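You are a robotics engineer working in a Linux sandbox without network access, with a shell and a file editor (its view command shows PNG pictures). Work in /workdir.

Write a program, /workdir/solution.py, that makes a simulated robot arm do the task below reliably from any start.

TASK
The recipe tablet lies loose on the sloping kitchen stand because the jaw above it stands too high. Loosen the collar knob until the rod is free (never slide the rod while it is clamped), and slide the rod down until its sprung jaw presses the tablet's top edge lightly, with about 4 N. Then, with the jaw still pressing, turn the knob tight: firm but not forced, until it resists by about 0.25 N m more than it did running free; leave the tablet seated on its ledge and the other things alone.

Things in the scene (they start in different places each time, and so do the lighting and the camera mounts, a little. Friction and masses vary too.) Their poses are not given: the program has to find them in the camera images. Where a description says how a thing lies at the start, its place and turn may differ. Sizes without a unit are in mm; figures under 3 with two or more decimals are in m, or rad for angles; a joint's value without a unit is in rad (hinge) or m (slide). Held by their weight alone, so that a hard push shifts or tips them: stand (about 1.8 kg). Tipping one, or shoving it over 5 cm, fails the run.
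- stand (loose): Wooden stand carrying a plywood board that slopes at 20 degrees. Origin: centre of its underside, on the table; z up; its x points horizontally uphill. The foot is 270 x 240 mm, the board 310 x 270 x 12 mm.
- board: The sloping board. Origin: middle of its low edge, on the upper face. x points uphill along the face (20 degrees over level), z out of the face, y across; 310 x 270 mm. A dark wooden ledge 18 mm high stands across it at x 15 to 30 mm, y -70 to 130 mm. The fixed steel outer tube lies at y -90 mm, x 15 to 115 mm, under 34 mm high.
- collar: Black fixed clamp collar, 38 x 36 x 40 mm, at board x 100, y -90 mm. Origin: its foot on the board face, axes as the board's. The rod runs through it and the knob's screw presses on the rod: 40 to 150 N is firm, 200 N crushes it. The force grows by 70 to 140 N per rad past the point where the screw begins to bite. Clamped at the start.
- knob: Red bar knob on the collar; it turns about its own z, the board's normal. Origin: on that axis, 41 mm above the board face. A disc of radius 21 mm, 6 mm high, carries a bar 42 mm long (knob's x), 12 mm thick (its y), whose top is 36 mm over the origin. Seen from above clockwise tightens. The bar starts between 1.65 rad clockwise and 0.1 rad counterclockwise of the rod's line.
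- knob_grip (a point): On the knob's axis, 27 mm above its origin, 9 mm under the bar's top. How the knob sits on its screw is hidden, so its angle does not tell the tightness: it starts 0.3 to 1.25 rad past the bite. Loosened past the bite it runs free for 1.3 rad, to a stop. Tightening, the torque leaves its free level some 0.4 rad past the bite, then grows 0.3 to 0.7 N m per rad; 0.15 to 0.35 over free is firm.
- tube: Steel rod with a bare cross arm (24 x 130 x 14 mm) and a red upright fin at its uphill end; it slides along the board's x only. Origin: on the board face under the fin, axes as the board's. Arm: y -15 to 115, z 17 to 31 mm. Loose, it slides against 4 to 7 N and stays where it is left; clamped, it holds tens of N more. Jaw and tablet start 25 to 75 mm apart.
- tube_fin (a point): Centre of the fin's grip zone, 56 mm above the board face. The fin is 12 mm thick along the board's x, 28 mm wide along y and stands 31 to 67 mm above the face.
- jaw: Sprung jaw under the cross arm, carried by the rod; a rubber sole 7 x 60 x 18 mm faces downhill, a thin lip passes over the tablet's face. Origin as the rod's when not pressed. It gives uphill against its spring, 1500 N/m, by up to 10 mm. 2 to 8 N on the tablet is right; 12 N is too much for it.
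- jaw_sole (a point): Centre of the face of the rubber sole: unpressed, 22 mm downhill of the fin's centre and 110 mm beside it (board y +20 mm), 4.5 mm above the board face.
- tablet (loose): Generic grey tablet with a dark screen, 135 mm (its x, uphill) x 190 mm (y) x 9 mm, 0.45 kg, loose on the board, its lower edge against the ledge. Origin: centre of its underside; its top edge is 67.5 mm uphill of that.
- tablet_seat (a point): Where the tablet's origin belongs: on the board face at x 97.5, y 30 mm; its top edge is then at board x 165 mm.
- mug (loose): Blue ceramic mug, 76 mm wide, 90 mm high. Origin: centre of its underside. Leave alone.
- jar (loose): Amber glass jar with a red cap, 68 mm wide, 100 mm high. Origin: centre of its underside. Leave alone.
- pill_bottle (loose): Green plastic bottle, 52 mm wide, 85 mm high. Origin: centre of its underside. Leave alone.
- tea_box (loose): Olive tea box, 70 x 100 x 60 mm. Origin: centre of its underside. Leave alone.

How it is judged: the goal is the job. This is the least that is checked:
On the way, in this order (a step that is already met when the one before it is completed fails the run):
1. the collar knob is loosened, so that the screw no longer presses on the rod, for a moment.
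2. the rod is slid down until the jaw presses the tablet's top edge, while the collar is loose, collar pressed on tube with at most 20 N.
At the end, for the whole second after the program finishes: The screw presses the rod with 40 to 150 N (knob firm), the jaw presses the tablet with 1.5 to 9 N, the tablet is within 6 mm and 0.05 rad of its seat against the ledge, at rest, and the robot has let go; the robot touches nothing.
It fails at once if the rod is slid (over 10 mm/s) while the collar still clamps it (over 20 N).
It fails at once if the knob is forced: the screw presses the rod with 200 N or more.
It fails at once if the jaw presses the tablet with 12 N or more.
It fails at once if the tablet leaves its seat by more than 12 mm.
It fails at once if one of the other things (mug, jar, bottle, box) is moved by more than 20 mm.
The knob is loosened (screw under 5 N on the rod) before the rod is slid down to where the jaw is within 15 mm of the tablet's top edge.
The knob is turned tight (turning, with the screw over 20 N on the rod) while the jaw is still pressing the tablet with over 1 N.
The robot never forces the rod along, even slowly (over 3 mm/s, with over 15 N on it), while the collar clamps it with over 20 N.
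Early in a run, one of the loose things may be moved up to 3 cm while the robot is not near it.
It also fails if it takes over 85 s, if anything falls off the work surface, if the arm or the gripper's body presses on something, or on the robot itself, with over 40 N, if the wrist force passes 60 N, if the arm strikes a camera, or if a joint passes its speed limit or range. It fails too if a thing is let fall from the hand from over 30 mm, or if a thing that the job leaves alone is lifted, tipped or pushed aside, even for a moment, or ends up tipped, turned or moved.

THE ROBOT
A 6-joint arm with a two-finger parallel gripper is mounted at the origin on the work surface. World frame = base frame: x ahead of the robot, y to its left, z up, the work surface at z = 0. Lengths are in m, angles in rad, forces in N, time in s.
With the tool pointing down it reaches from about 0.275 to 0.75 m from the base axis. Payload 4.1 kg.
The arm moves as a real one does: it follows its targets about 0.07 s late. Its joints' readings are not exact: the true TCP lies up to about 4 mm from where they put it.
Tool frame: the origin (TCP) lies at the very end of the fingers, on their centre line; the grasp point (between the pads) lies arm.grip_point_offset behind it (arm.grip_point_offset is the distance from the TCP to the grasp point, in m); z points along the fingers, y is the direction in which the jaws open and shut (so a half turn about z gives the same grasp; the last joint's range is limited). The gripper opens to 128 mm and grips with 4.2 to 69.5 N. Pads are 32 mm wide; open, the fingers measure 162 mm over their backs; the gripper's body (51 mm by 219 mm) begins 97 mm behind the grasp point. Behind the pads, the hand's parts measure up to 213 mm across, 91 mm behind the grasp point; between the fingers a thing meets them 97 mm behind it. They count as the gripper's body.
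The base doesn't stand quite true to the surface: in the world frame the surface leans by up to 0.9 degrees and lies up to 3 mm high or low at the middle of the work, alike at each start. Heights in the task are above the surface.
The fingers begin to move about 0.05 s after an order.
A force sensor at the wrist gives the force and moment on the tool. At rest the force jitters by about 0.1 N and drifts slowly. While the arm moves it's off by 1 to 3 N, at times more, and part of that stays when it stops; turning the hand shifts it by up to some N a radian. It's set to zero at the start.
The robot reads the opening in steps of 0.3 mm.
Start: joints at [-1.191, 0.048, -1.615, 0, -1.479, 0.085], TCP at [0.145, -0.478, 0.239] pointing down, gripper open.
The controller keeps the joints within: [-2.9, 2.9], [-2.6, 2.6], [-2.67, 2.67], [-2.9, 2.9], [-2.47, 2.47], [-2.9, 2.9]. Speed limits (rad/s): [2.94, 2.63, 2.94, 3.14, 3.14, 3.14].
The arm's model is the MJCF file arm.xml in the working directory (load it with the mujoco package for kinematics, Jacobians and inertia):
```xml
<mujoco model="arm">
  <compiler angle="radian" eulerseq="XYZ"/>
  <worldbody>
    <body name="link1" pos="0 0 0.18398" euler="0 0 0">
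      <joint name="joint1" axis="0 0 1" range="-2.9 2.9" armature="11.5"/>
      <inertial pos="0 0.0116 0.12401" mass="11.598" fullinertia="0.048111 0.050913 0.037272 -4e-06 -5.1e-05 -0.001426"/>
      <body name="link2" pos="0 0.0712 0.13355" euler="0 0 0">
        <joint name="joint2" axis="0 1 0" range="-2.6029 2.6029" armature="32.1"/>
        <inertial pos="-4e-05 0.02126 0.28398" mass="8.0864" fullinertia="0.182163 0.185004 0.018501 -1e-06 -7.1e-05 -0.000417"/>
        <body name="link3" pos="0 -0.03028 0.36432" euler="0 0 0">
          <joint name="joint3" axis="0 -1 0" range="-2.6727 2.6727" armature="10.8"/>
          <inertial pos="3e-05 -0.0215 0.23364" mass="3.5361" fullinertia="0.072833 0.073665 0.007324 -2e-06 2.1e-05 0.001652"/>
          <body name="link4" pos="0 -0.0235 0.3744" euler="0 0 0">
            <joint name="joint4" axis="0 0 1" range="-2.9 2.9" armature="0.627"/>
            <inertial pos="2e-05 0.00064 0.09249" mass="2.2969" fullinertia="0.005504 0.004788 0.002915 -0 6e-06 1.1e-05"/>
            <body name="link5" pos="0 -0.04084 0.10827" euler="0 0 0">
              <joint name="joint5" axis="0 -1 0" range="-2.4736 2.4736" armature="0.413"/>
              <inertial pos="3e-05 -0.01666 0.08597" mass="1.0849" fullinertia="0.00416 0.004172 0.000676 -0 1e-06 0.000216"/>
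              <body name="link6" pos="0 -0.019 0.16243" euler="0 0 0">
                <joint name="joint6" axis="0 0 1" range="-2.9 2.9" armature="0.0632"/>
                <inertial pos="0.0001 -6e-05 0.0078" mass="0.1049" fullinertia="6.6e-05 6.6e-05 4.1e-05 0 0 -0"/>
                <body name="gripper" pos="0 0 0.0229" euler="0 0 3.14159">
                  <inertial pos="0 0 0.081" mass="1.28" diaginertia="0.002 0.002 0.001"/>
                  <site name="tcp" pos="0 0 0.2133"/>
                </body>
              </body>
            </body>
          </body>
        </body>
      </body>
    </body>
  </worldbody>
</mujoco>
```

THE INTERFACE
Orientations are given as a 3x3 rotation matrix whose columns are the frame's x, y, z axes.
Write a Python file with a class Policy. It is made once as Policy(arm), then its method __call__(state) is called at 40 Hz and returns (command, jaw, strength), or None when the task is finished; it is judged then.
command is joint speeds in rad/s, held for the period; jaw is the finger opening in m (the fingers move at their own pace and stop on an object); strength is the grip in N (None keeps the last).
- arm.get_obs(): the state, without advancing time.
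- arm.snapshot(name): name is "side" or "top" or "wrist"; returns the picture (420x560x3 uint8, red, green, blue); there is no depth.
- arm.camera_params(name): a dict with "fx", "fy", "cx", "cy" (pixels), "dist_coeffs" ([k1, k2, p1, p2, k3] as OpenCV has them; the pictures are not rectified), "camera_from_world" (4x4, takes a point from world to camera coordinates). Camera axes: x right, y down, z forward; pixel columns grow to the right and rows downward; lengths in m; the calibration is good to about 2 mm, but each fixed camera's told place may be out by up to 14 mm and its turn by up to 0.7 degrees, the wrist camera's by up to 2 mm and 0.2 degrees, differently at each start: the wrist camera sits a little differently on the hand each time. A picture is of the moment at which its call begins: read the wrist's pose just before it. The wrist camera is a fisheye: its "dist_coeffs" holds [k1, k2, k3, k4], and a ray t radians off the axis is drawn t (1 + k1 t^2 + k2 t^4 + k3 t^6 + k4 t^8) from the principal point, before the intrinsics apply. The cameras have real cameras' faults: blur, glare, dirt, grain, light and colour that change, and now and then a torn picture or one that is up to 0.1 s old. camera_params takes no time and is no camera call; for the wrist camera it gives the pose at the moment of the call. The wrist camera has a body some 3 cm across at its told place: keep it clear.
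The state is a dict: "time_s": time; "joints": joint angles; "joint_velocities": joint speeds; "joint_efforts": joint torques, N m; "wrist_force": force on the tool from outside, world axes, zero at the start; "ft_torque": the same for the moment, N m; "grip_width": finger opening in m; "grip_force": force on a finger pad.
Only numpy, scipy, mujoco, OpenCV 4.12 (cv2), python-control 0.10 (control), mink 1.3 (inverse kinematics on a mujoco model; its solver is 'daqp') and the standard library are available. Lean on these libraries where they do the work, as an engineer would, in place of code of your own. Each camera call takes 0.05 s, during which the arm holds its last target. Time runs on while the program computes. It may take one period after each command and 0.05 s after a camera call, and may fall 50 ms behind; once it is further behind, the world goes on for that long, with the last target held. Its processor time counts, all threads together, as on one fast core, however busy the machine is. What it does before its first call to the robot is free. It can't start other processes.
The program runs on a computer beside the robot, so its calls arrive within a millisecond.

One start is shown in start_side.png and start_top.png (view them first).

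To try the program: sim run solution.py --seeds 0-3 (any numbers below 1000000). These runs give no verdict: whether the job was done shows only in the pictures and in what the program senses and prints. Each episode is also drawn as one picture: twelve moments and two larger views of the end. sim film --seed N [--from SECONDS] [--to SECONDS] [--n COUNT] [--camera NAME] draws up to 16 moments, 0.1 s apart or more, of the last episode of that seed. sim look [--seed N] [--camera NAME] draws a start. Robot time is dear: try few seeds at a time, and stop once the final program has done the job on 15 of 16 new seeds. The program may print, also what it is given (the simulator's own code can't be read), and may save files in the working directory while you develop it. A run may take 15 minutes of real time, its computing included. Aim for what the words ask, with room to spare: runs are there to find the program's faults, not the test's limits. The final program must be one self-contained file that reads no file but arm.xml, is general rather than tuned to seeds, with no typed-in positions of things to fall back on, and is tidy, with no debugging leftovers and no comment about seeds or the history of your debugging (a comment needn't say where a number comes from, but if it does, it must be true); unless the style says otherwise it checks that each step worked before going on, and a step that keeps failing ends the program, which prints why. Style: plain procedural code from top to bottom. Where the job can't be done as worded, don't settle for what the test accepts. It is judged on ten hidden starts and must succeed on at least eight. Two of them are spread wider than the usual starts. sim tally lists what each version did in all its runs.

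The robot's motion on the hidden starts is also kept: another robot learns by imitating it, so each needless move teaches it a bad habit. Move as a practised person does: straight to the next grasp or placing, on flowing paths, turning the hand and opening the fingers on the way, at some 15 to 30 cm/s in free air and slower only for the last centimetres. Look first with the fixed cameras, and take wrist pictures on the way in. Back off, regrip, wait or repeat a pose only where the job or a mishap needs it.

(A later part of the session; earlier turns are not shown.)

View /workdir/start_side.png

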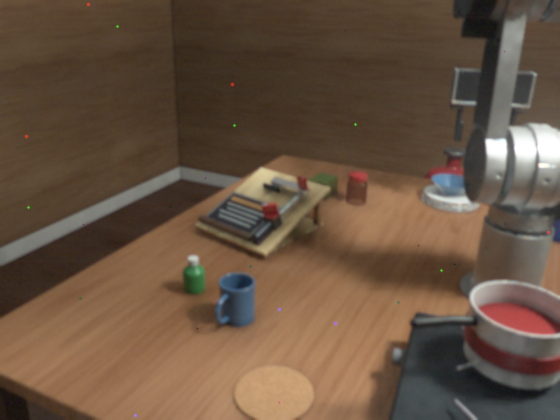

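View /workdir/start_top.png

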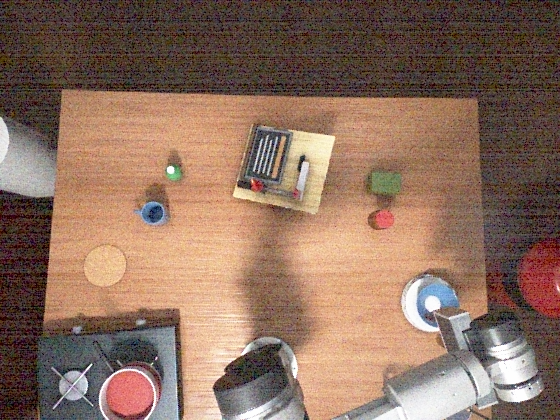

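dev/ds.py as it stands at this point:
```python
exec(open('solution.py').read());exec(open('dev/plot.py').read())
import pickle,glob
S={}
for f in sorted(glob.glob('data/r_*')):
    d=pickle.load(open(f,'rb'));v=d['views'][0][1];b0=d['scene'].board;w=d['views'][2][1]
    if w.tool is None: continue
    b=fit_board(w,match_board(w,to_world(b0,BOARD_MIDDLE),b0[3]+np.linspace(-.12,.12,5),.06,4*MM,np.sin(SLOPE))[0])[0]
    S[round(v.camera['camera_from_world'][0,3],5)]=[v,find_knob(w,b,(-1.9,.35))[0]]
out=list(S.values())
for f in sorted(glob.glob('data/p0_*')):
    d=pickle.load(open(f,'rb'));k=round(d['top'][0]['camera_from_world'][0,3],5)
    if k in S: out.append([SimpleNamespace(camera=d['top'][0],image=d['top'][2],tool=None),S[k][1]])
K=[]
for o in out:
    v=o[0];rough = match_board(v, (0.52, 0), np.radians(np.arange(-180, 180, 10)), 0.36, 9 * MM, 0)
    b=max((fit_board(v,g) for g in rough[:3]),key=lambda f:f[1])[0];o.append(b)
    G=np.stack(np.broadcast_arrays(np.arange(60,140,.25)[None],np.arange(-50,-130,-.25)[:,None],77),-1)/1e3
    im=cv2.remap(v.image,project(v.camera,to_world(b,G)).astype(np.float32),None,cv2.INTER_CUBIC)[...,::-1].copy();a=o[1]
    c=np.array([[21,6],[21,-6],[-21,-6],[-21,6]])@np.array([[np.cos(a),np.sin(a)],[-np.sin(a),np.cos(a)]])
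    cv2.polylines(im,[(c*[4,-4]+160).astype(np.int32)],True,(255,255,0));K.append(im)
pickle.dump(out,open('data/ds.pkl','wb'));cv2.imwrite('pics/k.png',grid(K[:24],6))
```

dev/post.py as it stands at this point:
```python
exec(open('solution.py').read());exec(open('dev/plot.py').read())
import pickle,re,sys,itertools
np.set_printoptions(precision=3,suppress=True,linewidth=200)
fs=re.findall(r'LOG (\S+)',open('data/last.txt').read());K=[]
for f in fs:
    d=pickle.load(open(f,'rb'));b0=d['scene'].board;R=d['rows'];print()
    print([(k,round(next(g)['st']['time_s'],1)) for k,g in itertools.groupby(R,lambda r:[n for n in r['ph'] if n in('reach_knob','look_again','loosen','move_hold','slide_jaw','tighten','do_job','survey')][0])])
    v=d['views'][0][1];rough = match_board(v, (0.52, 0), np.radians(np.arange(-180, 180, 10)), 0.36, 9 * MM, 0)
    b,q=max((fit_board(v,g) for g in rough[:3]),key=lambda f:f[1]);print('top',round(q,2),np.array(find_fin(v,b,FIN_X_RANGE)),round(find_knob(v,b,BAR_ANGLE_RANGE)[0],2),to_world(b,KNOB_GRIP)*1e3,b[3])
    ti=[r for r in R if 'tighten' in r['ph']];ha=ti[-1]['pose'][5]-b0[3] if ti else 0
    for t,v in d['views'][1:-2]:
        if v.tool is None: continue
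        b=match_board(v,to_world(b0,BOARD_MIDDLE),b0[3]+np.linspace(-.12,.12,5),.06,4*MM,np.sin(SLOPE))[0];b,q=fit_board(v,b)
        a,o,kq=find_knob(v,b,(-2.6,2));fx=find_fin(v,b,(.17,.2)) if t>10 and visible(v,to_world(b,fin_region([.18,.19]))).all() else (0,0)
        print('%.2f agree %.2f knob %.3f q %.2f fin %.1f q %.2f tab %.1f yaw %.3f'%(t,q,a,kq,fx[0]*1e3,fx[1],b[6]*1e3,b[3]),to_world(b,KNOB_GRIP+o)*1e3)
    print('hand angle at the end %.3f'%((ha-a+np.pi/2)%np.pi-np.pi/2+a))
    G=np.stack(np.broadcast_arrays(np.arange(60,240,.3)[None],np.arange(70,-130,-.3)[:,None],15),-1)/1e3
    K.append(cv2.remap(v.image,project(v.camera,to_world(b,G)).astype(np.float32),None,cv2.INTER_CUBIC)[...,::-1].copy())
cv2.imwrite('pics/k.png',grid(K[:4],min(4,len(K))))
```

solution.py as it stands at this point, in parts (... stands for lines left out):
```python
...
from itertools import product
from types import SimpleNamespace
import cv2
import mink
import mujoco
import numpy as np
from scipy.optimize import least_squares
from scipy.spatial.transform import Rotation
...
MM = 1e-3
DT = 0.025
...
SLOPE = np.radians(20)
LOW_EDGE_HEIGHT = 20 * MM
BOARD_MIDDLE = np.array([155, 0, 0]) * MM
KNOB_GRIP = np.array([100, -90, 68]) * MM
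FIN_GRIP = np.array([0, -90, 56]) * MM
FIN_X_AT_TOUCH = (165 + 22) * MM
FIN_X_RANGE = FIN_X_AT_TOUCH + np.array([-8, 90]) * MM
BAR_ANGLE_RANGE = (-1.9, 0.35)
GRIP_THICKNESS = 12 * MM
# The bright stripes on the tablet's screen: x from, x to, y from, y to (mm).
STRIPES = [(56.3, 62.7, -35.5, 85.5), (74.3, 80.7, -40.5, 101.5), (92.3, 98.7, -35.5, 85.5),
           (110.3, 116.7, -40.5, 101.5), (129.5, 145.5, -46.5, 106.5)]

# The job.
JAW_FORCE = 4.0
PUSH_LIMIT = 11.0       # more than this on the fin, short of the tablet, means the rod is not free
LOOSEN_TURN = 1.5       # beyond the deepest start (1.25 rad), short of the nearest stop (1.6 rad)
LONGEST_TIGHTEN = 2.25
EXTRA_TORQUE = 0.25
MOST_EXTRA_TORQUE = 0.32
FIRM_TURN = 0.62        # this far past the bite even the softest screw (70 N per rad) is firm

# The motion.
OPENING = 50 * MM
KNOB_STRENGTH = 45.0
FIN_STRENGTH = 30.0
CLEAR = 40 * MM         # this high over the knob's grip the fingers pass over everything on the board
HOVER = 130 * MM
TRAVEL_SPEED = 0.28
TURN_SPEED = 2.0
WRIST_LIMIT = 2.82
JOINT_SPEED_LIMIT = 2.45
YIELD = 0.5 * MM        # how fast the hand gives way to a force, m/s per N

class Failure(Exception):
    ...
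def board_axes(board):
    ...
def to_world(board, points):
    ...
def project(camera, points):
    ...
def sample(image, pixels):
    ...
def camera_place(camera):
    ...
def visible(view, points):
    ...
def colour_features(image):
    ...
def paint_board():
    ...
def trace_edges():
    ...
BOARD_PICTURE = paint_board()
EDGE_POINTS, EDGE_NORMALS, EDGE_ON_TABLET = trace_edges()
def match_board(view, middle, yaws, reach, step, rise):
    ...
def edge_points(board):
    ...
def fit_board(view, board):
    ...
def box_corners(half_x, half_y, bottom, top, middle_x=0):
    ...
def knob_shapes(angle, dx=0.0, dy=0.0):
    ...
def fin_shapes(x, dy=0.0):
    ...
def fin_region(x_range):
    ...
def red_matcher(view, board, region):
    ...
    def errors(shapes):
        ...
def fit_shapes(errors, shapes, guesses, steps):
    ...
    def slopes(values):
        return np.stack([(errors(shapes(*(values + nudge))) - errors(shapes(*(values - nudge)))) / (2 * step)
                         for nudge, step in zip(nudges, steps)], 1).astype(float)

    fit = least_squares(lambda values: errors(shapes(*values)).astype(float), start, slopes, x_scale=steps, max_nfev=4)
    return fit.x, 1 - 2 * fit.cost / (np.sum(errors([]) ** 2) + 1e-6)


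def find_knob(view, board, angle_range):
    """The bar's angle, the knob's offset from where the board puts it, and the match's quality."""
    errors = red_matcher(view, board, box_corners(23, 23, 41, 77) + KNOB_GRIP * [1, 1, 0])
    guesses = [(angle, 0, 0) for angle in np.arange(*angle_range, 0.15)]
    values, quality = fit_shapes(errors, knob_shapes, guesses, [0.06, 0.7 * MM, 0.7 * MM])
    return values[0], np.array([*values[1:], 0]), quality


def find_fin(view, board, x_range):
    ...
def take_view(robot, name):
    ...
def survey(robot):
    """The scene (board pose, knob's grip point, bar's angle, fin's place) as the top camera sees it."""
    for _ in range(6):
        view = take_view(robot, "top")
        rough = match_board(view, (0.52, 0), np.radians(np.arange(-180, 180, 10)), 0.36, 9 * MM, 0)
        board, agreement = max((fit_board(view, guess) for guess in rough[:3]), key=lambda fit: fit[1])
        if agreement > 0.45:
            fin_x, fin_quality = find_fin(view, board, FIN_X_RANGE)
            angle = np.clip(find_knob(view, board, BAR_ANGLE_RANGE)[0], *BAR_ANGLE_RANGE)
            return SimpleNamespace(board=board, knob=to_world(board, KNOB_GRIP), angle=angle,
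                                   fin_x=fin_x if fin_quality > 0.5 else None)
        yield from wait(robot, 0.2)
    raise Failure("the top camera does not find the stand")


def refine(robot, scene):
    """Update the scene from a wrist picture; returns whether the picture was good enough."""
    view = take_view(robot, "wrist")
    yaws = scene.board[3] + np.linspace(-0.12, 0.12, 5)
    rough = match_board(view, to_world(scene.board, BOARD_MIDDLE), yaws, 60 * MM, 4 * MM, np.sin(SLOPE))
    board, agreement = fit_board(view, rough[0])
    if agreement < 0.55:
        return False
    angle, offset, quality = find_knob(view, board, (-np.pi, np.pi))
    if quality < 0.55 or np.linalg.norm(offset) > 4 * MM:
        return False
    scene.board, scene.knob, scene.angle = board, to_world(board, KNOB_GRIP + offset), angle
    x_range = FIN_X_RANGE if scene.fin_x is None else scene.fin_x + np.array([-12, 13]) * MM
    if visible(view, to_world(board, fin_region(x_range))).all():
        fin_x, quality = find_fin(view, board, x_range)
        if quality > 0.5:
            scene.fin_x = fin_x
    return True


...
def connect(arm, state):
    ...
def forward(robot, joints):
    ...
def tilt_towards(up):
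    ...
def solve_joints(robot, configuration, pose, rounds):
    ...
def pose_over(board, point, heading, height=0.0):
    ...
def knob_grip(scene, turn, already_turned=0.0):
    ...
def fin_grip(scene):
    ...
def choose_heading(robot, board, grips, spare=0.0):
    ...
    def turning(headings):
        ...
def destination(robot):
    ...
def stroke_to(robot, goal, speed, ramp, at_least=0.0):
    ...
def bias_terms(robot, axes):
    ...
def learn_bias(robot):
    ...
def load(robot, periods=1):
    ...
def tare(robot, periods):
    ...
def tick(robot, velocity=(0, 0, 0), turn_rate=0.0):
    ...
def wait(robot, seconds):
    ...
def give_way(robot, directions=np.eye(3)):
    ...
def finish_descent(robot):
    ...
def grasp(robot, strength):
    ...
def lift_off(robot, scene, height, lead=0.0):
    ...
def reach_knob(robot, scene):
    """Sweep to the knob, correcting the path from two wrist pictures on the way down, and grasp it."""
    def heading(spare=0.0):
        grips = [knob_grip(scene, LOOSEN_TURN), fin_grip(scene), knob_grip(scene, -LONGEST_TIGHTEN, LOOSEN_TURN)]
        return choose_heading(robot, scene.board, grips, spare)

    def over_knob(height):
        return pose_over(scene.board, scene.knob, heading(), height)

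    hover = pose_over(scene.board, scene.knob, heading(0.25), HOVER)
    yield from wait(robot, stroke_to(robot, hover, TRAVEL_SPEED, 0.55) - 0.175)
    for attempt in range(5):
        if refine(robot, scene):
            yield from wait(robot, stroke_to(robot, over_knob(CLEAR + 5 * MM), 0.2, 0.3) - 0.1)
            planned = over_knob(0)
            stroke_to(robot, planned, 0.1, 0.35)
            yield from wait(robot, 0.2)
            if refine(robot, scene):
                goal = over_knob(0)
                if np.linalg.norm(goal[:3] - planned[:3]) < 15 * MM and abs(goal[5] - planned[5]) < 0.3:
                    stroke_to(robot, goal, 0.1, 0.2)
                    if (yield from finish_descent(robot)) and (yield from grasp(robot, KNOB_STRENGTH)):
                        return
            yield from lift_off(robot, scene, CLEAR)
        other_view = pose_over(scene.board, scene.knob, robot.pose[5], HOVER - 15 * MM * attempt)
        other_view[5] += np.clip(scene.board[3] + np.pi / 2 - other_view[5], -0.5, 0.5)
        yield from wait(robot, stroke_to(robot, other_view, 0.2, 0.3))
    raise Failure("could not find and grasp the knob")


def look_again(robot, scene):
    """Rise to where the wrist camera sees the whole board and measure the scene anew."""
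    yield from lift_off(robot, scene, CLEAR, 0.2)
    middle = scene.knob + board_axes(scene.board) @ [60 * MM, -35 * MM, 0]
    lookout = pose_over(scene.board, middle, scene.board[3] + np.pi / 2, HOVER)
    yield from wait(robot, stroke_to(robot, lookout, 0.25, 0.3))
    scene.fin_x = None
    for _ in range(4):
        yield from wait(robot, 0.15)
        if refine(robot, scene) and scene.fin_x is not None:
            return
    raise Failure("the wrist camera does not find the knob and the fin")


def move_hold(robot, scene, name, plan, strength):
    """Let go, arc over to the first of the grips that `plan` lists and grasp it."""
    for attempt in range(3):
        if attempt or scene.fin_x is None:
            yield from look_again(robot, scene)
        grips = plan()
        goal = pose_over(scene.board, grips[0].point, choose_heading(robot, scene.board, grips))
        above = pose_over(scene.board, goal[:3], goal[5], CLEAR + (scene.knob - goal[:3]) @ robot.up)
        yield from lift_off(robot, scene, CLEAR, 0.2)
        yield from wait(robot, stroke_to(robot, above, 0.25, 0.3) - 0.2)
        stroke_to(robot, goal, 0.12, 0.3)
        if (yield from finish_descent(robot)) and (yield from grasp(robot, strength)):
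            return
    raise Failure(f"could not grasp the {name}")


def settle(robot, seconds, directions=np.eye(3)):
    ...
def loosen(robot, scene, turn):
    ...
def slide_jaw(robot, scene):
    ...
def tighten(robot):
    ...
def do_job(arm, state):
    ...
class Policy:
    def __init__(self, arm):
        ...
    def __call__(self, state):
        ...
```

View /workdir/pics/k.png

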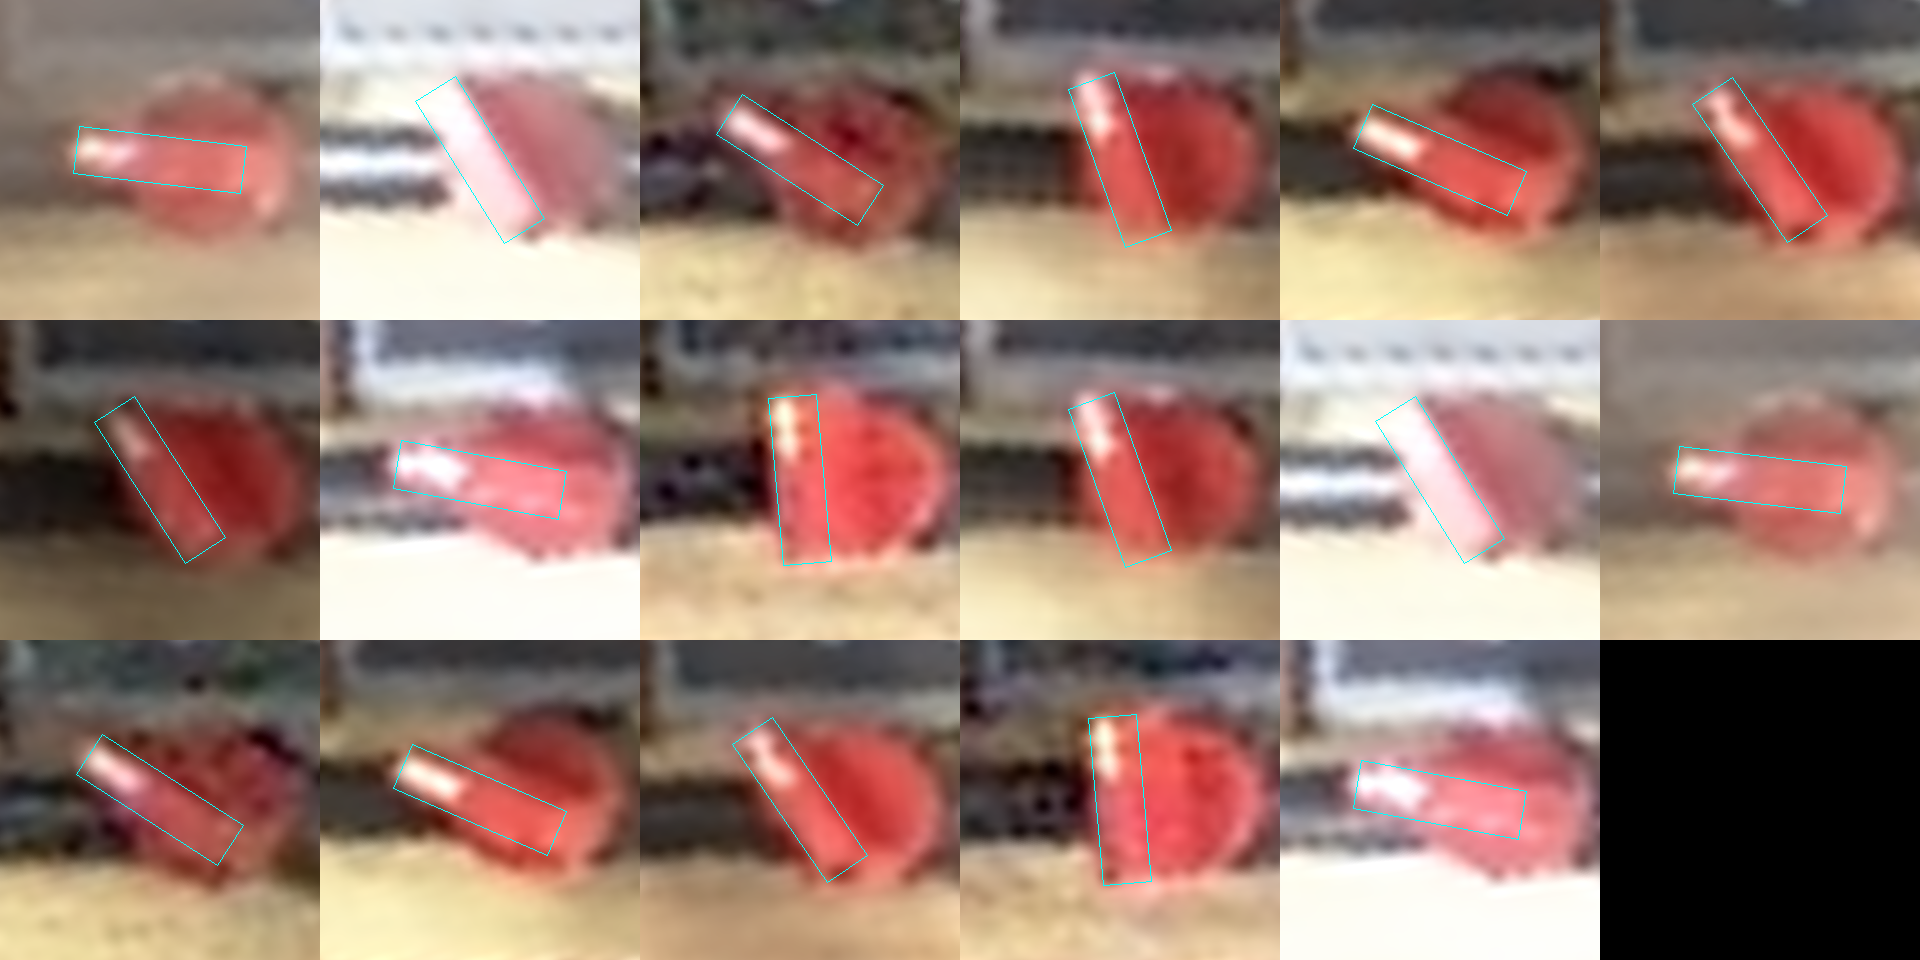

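```bash
cd /workdir; python3 - <<'E'
s=open('solution.py').read()
def r(a,b):
    global s
    assert a in s,a
    s=s.replace(a,b)
def rep(a,b,new):
    global s
    i=s.index(a);j=s.index(b,i);s=s[:i]+new+s[j:]
r('''def find_knob(view, board, angle_range):''','''def rough_bar_angle(view, board):
    """The angle at which the bar's white mark stands out most; enough for a distant view."""
    angles = np.arange(*BAR_ANGLE_RANGE, 0.05)[:, None]
    radii = np.linspace(7, 17, 5) * MM
    brightness = view.image[..., 1].astype(np.float32)

    def stripe(side):
        x = KNOB_GRIP[0] - radii * np.cos(angles) - side * np.sin(angles)
        y = KNOB_GRIP[1] - radii * np.sin(angles) + side * np.cos(angles)
        points = to_world(board, np.stack([x, y, np.full_like(x, 77 * MM)], -1))
        return sample(brightness, project(view.camera, points)).mean(1)

    return angles[np.argmax(stripe(0) - 0.3 * (stripe(-6 * MM) + stripe(6 * MM))), 0]


def find_knob(view, board):''')
r("np.arange(*angle_range, 0.15)","np.arange(-np.pi, np.pi, 0.15)")
r("find_knob(view, board, (-np.pi, np.pi))","find_knob(view, board)")
r('''            angle = np.clip(find_knob(view, board, BAR_ANGLE_RANGE)[0], *BAR_ANGLE_RANGE)
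            return SimpleNamespace(board=board, knob=to_world(board, KNOB_GRIP), angle=angle,
''','''            return SimpleNamespace(board=board, knob=to_world(board, KNOB_GRIP), angle=rough_bar_angle(view, board),
''')
r("BAR_ANGLE_RANGE = (-1.9, 0.35)","BAR_ANGLE_RANGE = (-1.75, 0.25)")
r('''    yield from wait(robot, stroke_to(robot, hover, TRAVEL_SPEED, 0.55) - 0.175)
''','''    yield from wait(robot, stroke_to(robot, hover, TRAVEL_SPEED, 0.55) - 0.55)
    stroke_to(robot, pose_over(scene.board, scene.knob, hover[5], HOVER - 45 * MM), 0.1, 0.4)
    yield from wait(robot, 0.4)
''')
r("HOVER = 130","HOVER = 140")
r("0.2, 0.3) - 0.1)\n            planned = over_knob(0)\n            stroke_to(robot, planned, 0.1, 0.35)\n            yield from wait(robot, 0.2)",
  "0.15, 0.35) - 0.175)\n            planned = over_knob(0)\n            stroke_to(robot, planned, 0.1, 0.35)\n            yield from wait(robot, 0.225)")
r("over_knob(CLEAR + 5 * MM)","over_knob(CLEAR + 10 * MM)")
r("lift_off(robot, scene, CLEAR, 0.2)\n        yield from wait(robot, stroke_to(robot, above, 0.25, 0.3) - 0.2)","lift_off(robot, scene, CLEAR, 0.3)\n        yield from wait(robot, stroke_to(robot, above, 0.25, 0.3) - 0.35)")
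r("MOST_EXTRA_TORQUE = 0.32","MOST_EXTRA_TORQUE = 0.335")
r("FIRM_TURN = 0.62        # this far past the bite even the softest screw (70 N per rad) is firm","FIRM_TURN = 0.68        # past the bite: 40 N on the softest screw, plus the knob's 0.1 rad of spring-back")
open('solution.py','w').write(s)
E
python3 -c "
exec(open('solution.py').read());import pickle
for v,a,b in pickle.load(open('data/ds.pkl','rb')): print(round(a,2),round(rough_bar_angle(v,b)-a,2),end=' | ')"
sed -i 's/,round(find_knob(v,b,BAR_ANGLE_RANGE)\[0\],2)/,round(rough_bar_angle(v,b),2)/; s/find_knob(v,b,(-2.6,2))/find_knob(v,b)/' dev/post.py; sed -n '/^def take_view/,$p' solution.py
```

```text
-0.12 -0.08 | -1.01 1.06 | -0.57 -0.03 | -1.23 0.13 | -0.42 0.02 | -0.97 0.07 | -1.0 0.05 | -0.19 -0.11 | -1.48 0.18 | -1.23 0.13 | -1.01 -0.04 | -0.12 -0.08 | -0.57 0.02 | -0.42 0.02 | -0.97 0.07 | -1.48 0.18 | -0.19 -0.11 | def take_view(robot, name):
    state, camera = robot.arm.get_obs(), robot.arm.camera_params(name)
    tool = (*forward(robot, state["joints"]), state["grip_width"]) if name == "wrist" else None
    return SimpleNamespace(camera=camera, image=robot.arm.snapshot(name), tool=tool)


def survey(robot):
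    """The scene (board pose, knob's grip point, bar's angle, fin's place) as the top camera sees it."""
    for _ in range(6):
        view = take_view(robot, "top")
        rough = match_board(view, (0.52, 0), np.radians(np.arange(-180, 180, 10)), 0.36, 9 * MM, 0)
        board, agreement = max((fit_board(view, guess) for guess in rough[:3]), key=lambda fit: fit[1])
        if agreement > 0.45:
            fin_x, fin_quality = find_fin(view, board, FIN_X_RANGE)
            return SimpleNamespace(board=board, knob=to_world(board, KNOB_GRIP), angle=rough_bar_angle(view, board),
                                   fin_x=fin_x if fin_quality > 0.5 else None)
        yield from wait(robot, 0.2)
    raise Failure("the top camera does not find the stand")


def refine(robot, scene):
    """Update the scene from a wrist picture; returns whether the picture was good enough."""
    view = take_view(robot, "wrist")
    yaws = scene.board[3] + np.linspace(-0.12, 0.12, 5)
    rough = match_board(view, to_world(scene.board, BOARD_MIDDLE), yaws, 60 * MM, 4 * MM, np.sin(SLOPE))
    board, agreement = fit_board(view, rough[0])
    if agreement < 0.55:
        return False
    angle, offset, quality = find_knob(view, board)
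    if quality < 0.55 or np.linalg.norm(offset) > 4 * MM:
        return False
    scene.board, scene.knob, scene.angle = board, to_world(board, KNOB_GRIP + offset), angle
    x_range = FIN_X_RANGE if scene.fin_x is None else scene.fin_x + np.array([-12, 13]) * MM
    if visible(view, to_world(board, fin_region(x_range))).all():
        fin_x, quality = find_fin(view, board, x_range)
        if quality > 0.5:
            scene.fin_x = fin_x
    return True


# ---------------------------------------------------------------- motion and force
# A hand pose is (grasp point x, y, z, tilt about x, tilt about y, heading of the pads).
# Strokes are smooth displacements of that pose; where they overlap, the path rounds the corner.

def connect(arm, state):
    model = mujoco.MjModel.from_xml_path("arm.xml")
    robot = SimpleNamespace(
        arm=arm, state=state, model=model, data=mujoco.MjData(model), command=mink.Configuration(model),
        task=mink.FrameTask("tcp", "site", position_cost=1.0, orientation_cost=1.0),
        strokes=[], jaw=OPENING, strength=10.0, in_air=True, air_samples=[],
        bias=np.zeros(7), zero=np.zeros(4), loads=[np.zeros(4)])
    robot.command.update(state["joints"])
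    tip, robot.start_axes = forward(robot, state["joints"])
    robot.up = -robot.start_axes[:, 2]
    robot.place = tip + arm.grip_point_offset * robot.up
    heading = np.arctan2(robot.start_axes[1, 0], robot.start_axes[0, 0])
    robot.pose = np.array([*robot.place, *tilt_towards(robot.up), heading])
    return robot


def forward(robot, joints):
    robot.data.qpos[:] = joints
    mujoco.mj_kinematics(robot.model, robot.data)
    return robot.data.site_xpos[0].copy(), robot.data.site_xmat[0].reshape(3, 3).copy()


def tilt_towards(up):
    return np.array([-up[1], up[0]]) / np.sinc(np.arccos(min(up[2], 1.0)) / np.pi)


def solve_joints(robot, configuration, pose, rounds):
    axes = (Rotation.from_rotvec([*pose[3:5], 0]) * Rotation.from_euler("ZX", [pose[5], np.pi])).as_matrix()
    tip = pose[:3] + robot.arm.grip_point_offset * axes[:, 2]
    robot.task.set_target(mink.SE3.from_rotation_and_translation(mink.SO3.from_matrix(axes), tip))
    for _ in range(rounds):
        configuration.integrate_inplace(mink.solve_ik(configuration, [robot.task], 1.0, "daqp", damping=1e-5), 1.0)
    return configuration.q


def pose_over(board, point, heading, height=0.0):
    """The hand square to the board, `height` along its normal over a world point."""
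    normal = board_axes(board)[:, 2]
    return np.array([*(point + height * normal), *tilt_towards(normal), heading])


def knob_grip(scene, turn, already_turned=0.0):
    return SimpleNamespace(point=scene.knob, angle=scene.angle + already_turned, turn=turn)


def fin_grip(scene):
    fin_x = FIN_X_RANGE.mean() if scene.fin_x is None else scene.fin_x
    point = scene.knob + board_axes(scene.board) @ (FIN_GRIP + [fin_x, 0, 0] - KNOB_GRIP)
    return SimpleNamespace(point=point, angle=np.pi / 2, turn=0.0)


def choose_heading(robot, board, grips, spare=0.0):
    """A half turn gives the same grasp: the heading for the first of `grips` that keeps the wrist in
    range (with `spare` rad in hand) and takes the least turning over all of them."""
    azimuth = np.arctan2(grips[0].point[1], grips[0].point[0])
    trial = mink.Configuration(robot.model, np.array([azimuth, 0.2, -1.7, 0, -1.3, 0]))
    neutral = azimuth + solve_joints(robot, trial, pose_over(board, grips[0].point, azimuth), 5)[5]
    options = []
    for grip in grips:
        limit = WRIST_LIMIT - (spare if grip is grips[0] else 0.0)
        options.append([heading for heading in board[3] + grip.angle + np.pi * np.arange(-4, 5)
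                        if max(abs(neutral - heading), abs(neutral - heading - grip.turn)) < limit])

    def turning(headings):
        ends = [robot.pose[5]] + [heading + grip.turn for heading, grip in zip(headings, grips)]
        return sum(abs(heading - end) for heading, end in zip(headings, ends))

    return min(product(*options), key=turning)[0]


def destination(robot):
    return robot.pose + sum(stroke.change * stroke.shares.sum() for stroke in robot.strokes)


def stroke_to(robot, goal, speed, ramp, at_least=0.0):
    """Add a stroke that carries the hand on to `goal`; returns its duration."""
    change = goal - destination(robot)
    cruise = max(np.linalg.norm(change[:3]) / speed, np.linalg.norm(change[3:]) / TURN_SPEED, ramp, at_least - ramp)
    count = int(np.ceil((cruise + ramp) / DT))
    times = (np.arange(count) + 0.5) * DT
    shares = 1 - np.cos(np.pi * np.minimum(np.minimum(times, times[::-1]) / ramp, 1))
    robot.strokes.append(SimpleNamespace(change=change, shares=shares / shares.sum()))
    return count * DT


def bias_terms(robot, axes):
    """The sensor's offset turns with the hand, so its error is linear in the change of the hand's axes."""
    change = axes - robot.start_axes
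    terms = np.zeros((4, 7))
    terms[:3, :3] = change
    terms[3, 3:] = change[:2, :2].ravel()
    return terms


def learn_bias(robot):
    """Fit that error to all readings taken in free air so far."""
    terms, readings = map(np.array, zip(*robot.air_samples))
    terms, readings = terms - terms.mean(0), readings - readings.mean(0)
    terms = terms.reshape(-1, 7)
    robot.bias = np.linalg.solve(terms.T @ terms + 0.1 * np.eye(7), terms.T @ readings.ravel())


def load(robot, periods=1):
    """Recent force on the hand (world axes) and torque about its axis (counterclockwise from above)."""
    return np.mean([reading - terms @ robot.bias for terms, reading in robot.loads[-periods:]], 0) - robot.zero


def tare(robot, periods):
    learn_bias(robot)
    robot.zero = robot.zero + load(robot, periods)


def tick(robot, velocity=(0, 0, 0), turn_rate=0.0):
    """One control period: advance the strokes plus the given speeds, then read the sensors."""
    robot.pose = robot.pose + DT * np.array([*velocity, 0, 0, turn_rate])
    for stroke in robot.strokes:
        robot.pose += stroke.change * stroke.shares[0]
        stroke.shares = stroke.shares[1:]
    robot.strokes = [stroke for stroke in robot.strokes if len(stroke.shares)]
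    joints = robot.command.q
    speeds = (solve_joints(robot, robot.command, robot.pose, 2) - joints) / DT
    speeds /= max(1.0, np.abs(speeds).max() / JOINT_SPEED_LIMIT)
    robot.command.update(joints + speeds * DT)
    robot.state = yield speeds, robot.jaw, robot.strength
    tip, axes = forward(robot, robot.state["joints"])
    robot.up = -axes[:, 2]
    robot.place = tip + robot.arm.grip_point_offset * robot.up
    reading = np.array([*robot.state["wrist_force"], robot.up @ robot.state["ft_torque"]])
    robot.loads.append((bias_terms(robot, axes), reading))
    if robot.in_air:
        robot.air_samples.append(robot.loads[-1])


def wait(robot, seconds):
    for _ in range(round(seconds / DT)):
        yield from tick(robot)


def give_way(robot, directions=np.eye(3)):
    """The velocity at which the hand yields to the force on it along the given unit directions."""
    force = directions @ load(robot)[:3]
    if np.linalg.norm(force) > 30:
        raise Failure("the hand is jammed against something")
    velocity = YIELD * (force - np.clip(force, -0.5, 0.5)) @ directions
    return velocity - 0.5 * (velocity @ robot.up) * robot.up  # the contact is stiffest along the fingers


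def finish_descent(robot):
    """Let the strokes run out; stops and returns False if a finger lands on something."""
    tare(robot, 8)
    while robot.strokes:
        yield from tick(robot)
        if load(robot, 2)[:3] @ robot.up > 9:
            robot.strokes, robot.in_air = [], False
            del robot.air_samples[-6:]
            return False
    return True


def grasp(robot, strength):
    """Close gently, letting the part centre and square the hand, then squeeze; returns whether it is held."""
    robot.jaw, robot.strength = GRIP_THICKNESS + 12 * MM, 8.0
    yield from wait(robot, 0.175)
    tare(robot, 3)
    robot.in_air = False
    for _ in range(60):
        robot.jaw = max(robot.jaw - 1.2 * MM, 0.0)
        torque = load(robot, 2)[3]
        askew = robot.state["grip_width"] > GRIP_THICKNESS + MM
        if robot.jaw < GRIP_THICKNESS - 4 * MM and not askew:
            break
        yield from tick(robot, give_way(robot), 3.0 * (torque - np.clip(torque, -0.06, 0.06)) * askew)
    if abs(robot.state["grip_width"] - GRIP_THICKNESS) > 2 * MM:
        return False
    robot.jaw = 0.0
    for share in np.linspace(0.4, 1, 5):
        robot.strength = share * strength
        yield from tick(robot, give_way(robot))
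    return abs(robot.state["grip_width"] - GRIP_THICKNESS) < 2 * MM


def lift_off(robot, scene, height, lead=0.0):
    """Open the fingers and rise to `height` over the knob's level; returns `lead` s before getting there."""
    robot.strokes, robot.jaw = [], OPENING
    for _ in range(20):
        if robot.state["grip_width"] > GRIP_THICKNESS + 10 * MM:
            break
        yield from tick(robot)
    rise = max(0.0, height - (robot.pose[:3] - scene.knob) @ robot.up)
    duration = stroke_to(robot, robot.pose + [*(rise * robot.up), 0, 0, 0], 0.2, 0.25)
    yield from wait(robot, 0.2)
    robot.in_air = True
    yield from wait(robot, duration - 0.2 - lead)


# ---------------------------------------------------------------- the job

def reach_knob(robot, scene):
    """Sweep to the knob, correcting the path from two wrist pictures on the way down, and grasp it."""
    def heading(spare=0.0):
        grips = [knob_grip(scene, LOOSEN_TURN), fin_grip(scene), knob_grip(scene, -LONGEST_TIGHTEN, LOOSEN_TURN)]
        return choose_heading(robot, scene.board, grips, spare)

    def over_knob(height):
        return pose_over(scene.board, scene.knob, heading(), height)

    hover = pose_over(scene.board, scene.knob, heading(0.25), HOVER)
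    yield from wait(robot, stroke_to(robot, hover, TRAVEL_SPEED, 0.55) - 0.55)
    stroke_to(robot, pose_over(scene.board, scene.knob, hover[5], HOVER - 45 * MM), 0.1, 0.4)
    yield from wait(robot, 0.4)
    for attempt in range(5):
        if refine(robot, scene):
            yield from wait(robot, stroke_to(robot, over_knob(CLEAR + 10 * MM), 0.15, 0.35) - 0.175)
            planned = over_knob(0)
            stroke_to(robot, planned, 0.1, 0.35)
            yield from wait(robot, 0.225)
            if refine(robot, scene):
                goal = over_knob(0)
                if np.linalg.norm(goal[:3] - planned[:3]) < 15 * MM and abs(goal[5] - planned[5]) < 0.3:
                    stroke_to(robot, goal, 0.1, 0.2)
                    if (yield from finish_descent(robot)) and (yield from grasp(robot, KNOB_STRENGTH)):
                        return
            yield from lift_off(robot, scene, CLEAR)
        other_view = pose_over(scene.board, scene.knob, robot.pose[5], HOVER - 15 * MM * attempt)
        other_view[5] += np.clip(scene.board[3] + np.pi / 2 - other_view[5], -0.5, 0.5)
        yield from wait(robot, stroke_to(robot, other_view, 0.2, 0.3))
    raise Failure("could not find and grasp the knob")


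def look_again(robot, scene):
    """Rise to where the wrist camera sees the whole board and measure the scene anew."""
    yield from lift_off(robot, scene, CLEAR, 0.2)
    middle = scene.knob + board_axes(scene.board) @ [60 * MM, -35 * MM, 0]
    lookout = pose_over(scene.board, middle, scene.board[3] + np.pi / 2, HOVER)
    yield from wait(robot, stroke_to(robot, lookout, 0.25, 0.3))
    scene.fin_x = None
    for _ in range(4):
        yield from wait(robot, 0.15)
        if refine(robot, scene) and scene.fin_x is not None:
            return
    raise Failure("the wrist camera does not find the knob and the fin")


def move_hold(robot, scene, name, plan, strength):
    """Let go, arc over to the first of the grips that `plan` lists and grasp it."""
    for attempt in range(3):
        if attempt or scene.fin_x is None:
            yield from look_again(robot, scene)
        grips = plan()
        goal = pose_over(scene.board, grips[0].point, choose_heading(robot, scene.board, grips))
        above = pose_over(scene.board, goal[:3], goal[5], CLEAR + (scene.knob - goal[:3]) @ robot.up)
        yield from lift_off(robot, scene, CLEAR, 0.3)
        yield from wait(robot, stroke_to(robot, above, 0.25, 0.3) - 0.35)
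        stroke_to(robot, goal, 0.12, 0.3)
        if (yield from finish_descent(robot)) and (yield from grasp(robot, strength)):
            return
    raise Failure(f"could not grasp the {name}")


def settle(robot, seconds, directions=np.eye(3)):
    for _ in range(round(seconds / DT)):
        yield from tick(robot, give_way(robot, directions))


def loosen(robot, scene, turn):
    """Turn the held knob counterclockwise by `turn`, or until it meets its stop."""
    start = robot.pose[5]
    stroke_to(robot, robot.pose + [0, 0, 0, 0, 0, turn], 1.0, 0.35, at_least=turn / 1.2 + 0.35)
    while robot.strokes:
        yield from tick(robot, give_way(robot))
        if -load(robot, 2)[3] > 0.45:
            robot.strokes = []
            stroke_to(robot, robot.pose - [0, 0, 0, 0, 0, 0.08], 1.0, 0.1)
            yield from settle(robot, 0.2)
    yield from settle(robot, 0.1)
    if abs(robot.state["grip_width"] - GRIP_THICKNESS) > 2 * MM:
        raise Failure("the knob slipped out of the fingers")
    scene.knob, scene.angle = robot.place, robot.pose[5] - scene.board[3]
    print(f"Knob loosened by {robot.pose[5] - start:.2f} rad.")


def slide_jaw(robot, scene):
    """Slide the held fin downhill until the jaw presses with JAW_FORCE; returns False if the rod is not free."""
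    axes = board_axes(scene.board).T
    uphill, sideways = axes[0], axes[1:]
    touch = scene.knob @ uphill + FIN_X_AT_TOUCH - KNOB_GRIP[0]
    start = robot.pose[:3] @ uphill - touch
    gap, speed, press, drag, history = start, 0.0, 0.0, None, []
    while press < JAW_FORCE - 0.45:
        careful = start - gap < 2 * MM or press > 1.0
        wanted = 5 * MM if careful else np.clip(5.0 * (gap - 10 * MM), 10 * MM, 70 * MM)
        speed = min(wanted, speed + 0.25 * DT)
        yield from tick(robot, give_way(robot, sideways) - speed * uphill)
        gap, push = robot.pose[:3] @ uphill - touch, load(robot, 3)[:3] @ uphill
        history.append((gap, push))
        # The rod's own drag is the push a few mm back, further back than the jaw's spring will give.
        earlier = [force for place, force in history if 4 * MM < place - gap < 9 * MM]
        if gap < 9 * MM and earlier:
            drag = np.median(earlier)
            press = push - drag
        elif push > PUSH_LIMIT:
            scene.fin_x = FIN_X_AT_TOUCH + gap
            return False
        if gap < -9 * MM:
            raise Failure("the jaw meets no resistance where the tablet should be")
    yield from settle(robot, 0.2, sideways)
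    press = load(robot, 4)[:3] @ uphill - drag
    if not 2 < press < 8:
        raise Failure(f"the jaw presses with {press:.1f} N")
    print(f"Jaw presses with {press:.1f} N, {(touch - robot.place @ uphill) / MM:.1f} mm past the expected touch "
          f"(the rod slid against {drag:.1f} N).")
    return True


def tighten(robot):
    """Turn the held knob clockwise until it resists by about EXTRA_TORQUE more than it did running free.

    The torque rises from the bite on, and where it rises steeply EXTRA_TORQUE comes before FIRM_TURN;
    the turn then goes on towards FIRM_TURN, as far as MOST_EXTRA_TORQUE allows."""
    start = robot.state["joints"][5]
    rate, free, extra, last_slack, past_bite = 0.0, np.inf, 0.0, 0.0, 0.0
    slack, lag = 0.05, 0.11
    while True:
        rate = min(np.interp(extra, [slack, 0.2], [0.9, 0.4]), rate + 8 * DT)
        yield from tick(robot, give_way(robot), -rate)
        turned = robot.state["joints"][5] - start
        if turned > 0.15:
            free = min(free, load(robot, 5)[3])
            extra = load(robot, 3)[3] - free
        if extra < slack:
            last_slack = turned
        elif extra > 0.15:
            slope = (extra - slack) / max(turned - last_slack, 0.05)
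            coming = extra + slope * rate * lag
            past_bite = coming / slope
            if coming > MOST_EXTRA_TORQUE or past_bite > 1.0 or (coming > EXTRA_TORQUE and past_bite > FIRM_TURN):
                break
        if turned > LONGEST_TIGHTEN - 0.05:
            raise Failure("the knob does not tighten")
    yield from settle(robot, 0.15)
    if past_bite < 0.3:
        raise Failure("the knob jammed before the screw was firm")
    print(f"Knob tight: {load(robot, 3)[3] - free:.2f} N m over its free {free:.2f} N m, "
          f"{past_bite:.2f} rad past the bite, after a turn of {turned:.2f} rad.")


def do_job(arm, state):
    robot = connect(arm, state)
    scene = yield from survey(robot)
    try:
        yield from reach_knob(robot, scene)
        yield from loosen(robot, scene, LOOSEN_TURN)
        for attempt in range(3):
            if attempt:
                yield from move_hold(robot, scene, "knob", lambda: [knob_grip(scene, 0.4)], KNOB_STRENGTH)
                yield from loosen(robot, scene, 0.4)
            yield from move_hold(robot, scene, "fin",
                                 lambda: [fin_grip(scene), knob_grip(scene, -LONGEST_TIGHTEN)], FIN_STRENGTH)
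            if (yield from slide_jaw(robot, scene)):
                break
        else:
            raise Failure("the rod does not come free")
        yield from move_hold(robot, scene, "knob", lambda: [knob_grip(scene, -LONGEST_TIGHTEN)], KNOB_STRENGTH)
        yield from tighten(robot)
    except Failure:
        yield from lift_off(robot, scene, CLEAR)
        raise
    yield from lift_off(robot, scene, CLEAR + 20 * MM)


class Policy:
    def __init__(self, arm):
        self.arm = arm
        self.job = None

    def __call__(self, state):
        try:
            if self.job is None:
                self.job = do_job(self.arm, state)
                return next(self.job)
            return self.job.send(state)
        except Failure as failure:
            print("Gave up:", failure)
        except StopIteration:
            pass
        return None
```

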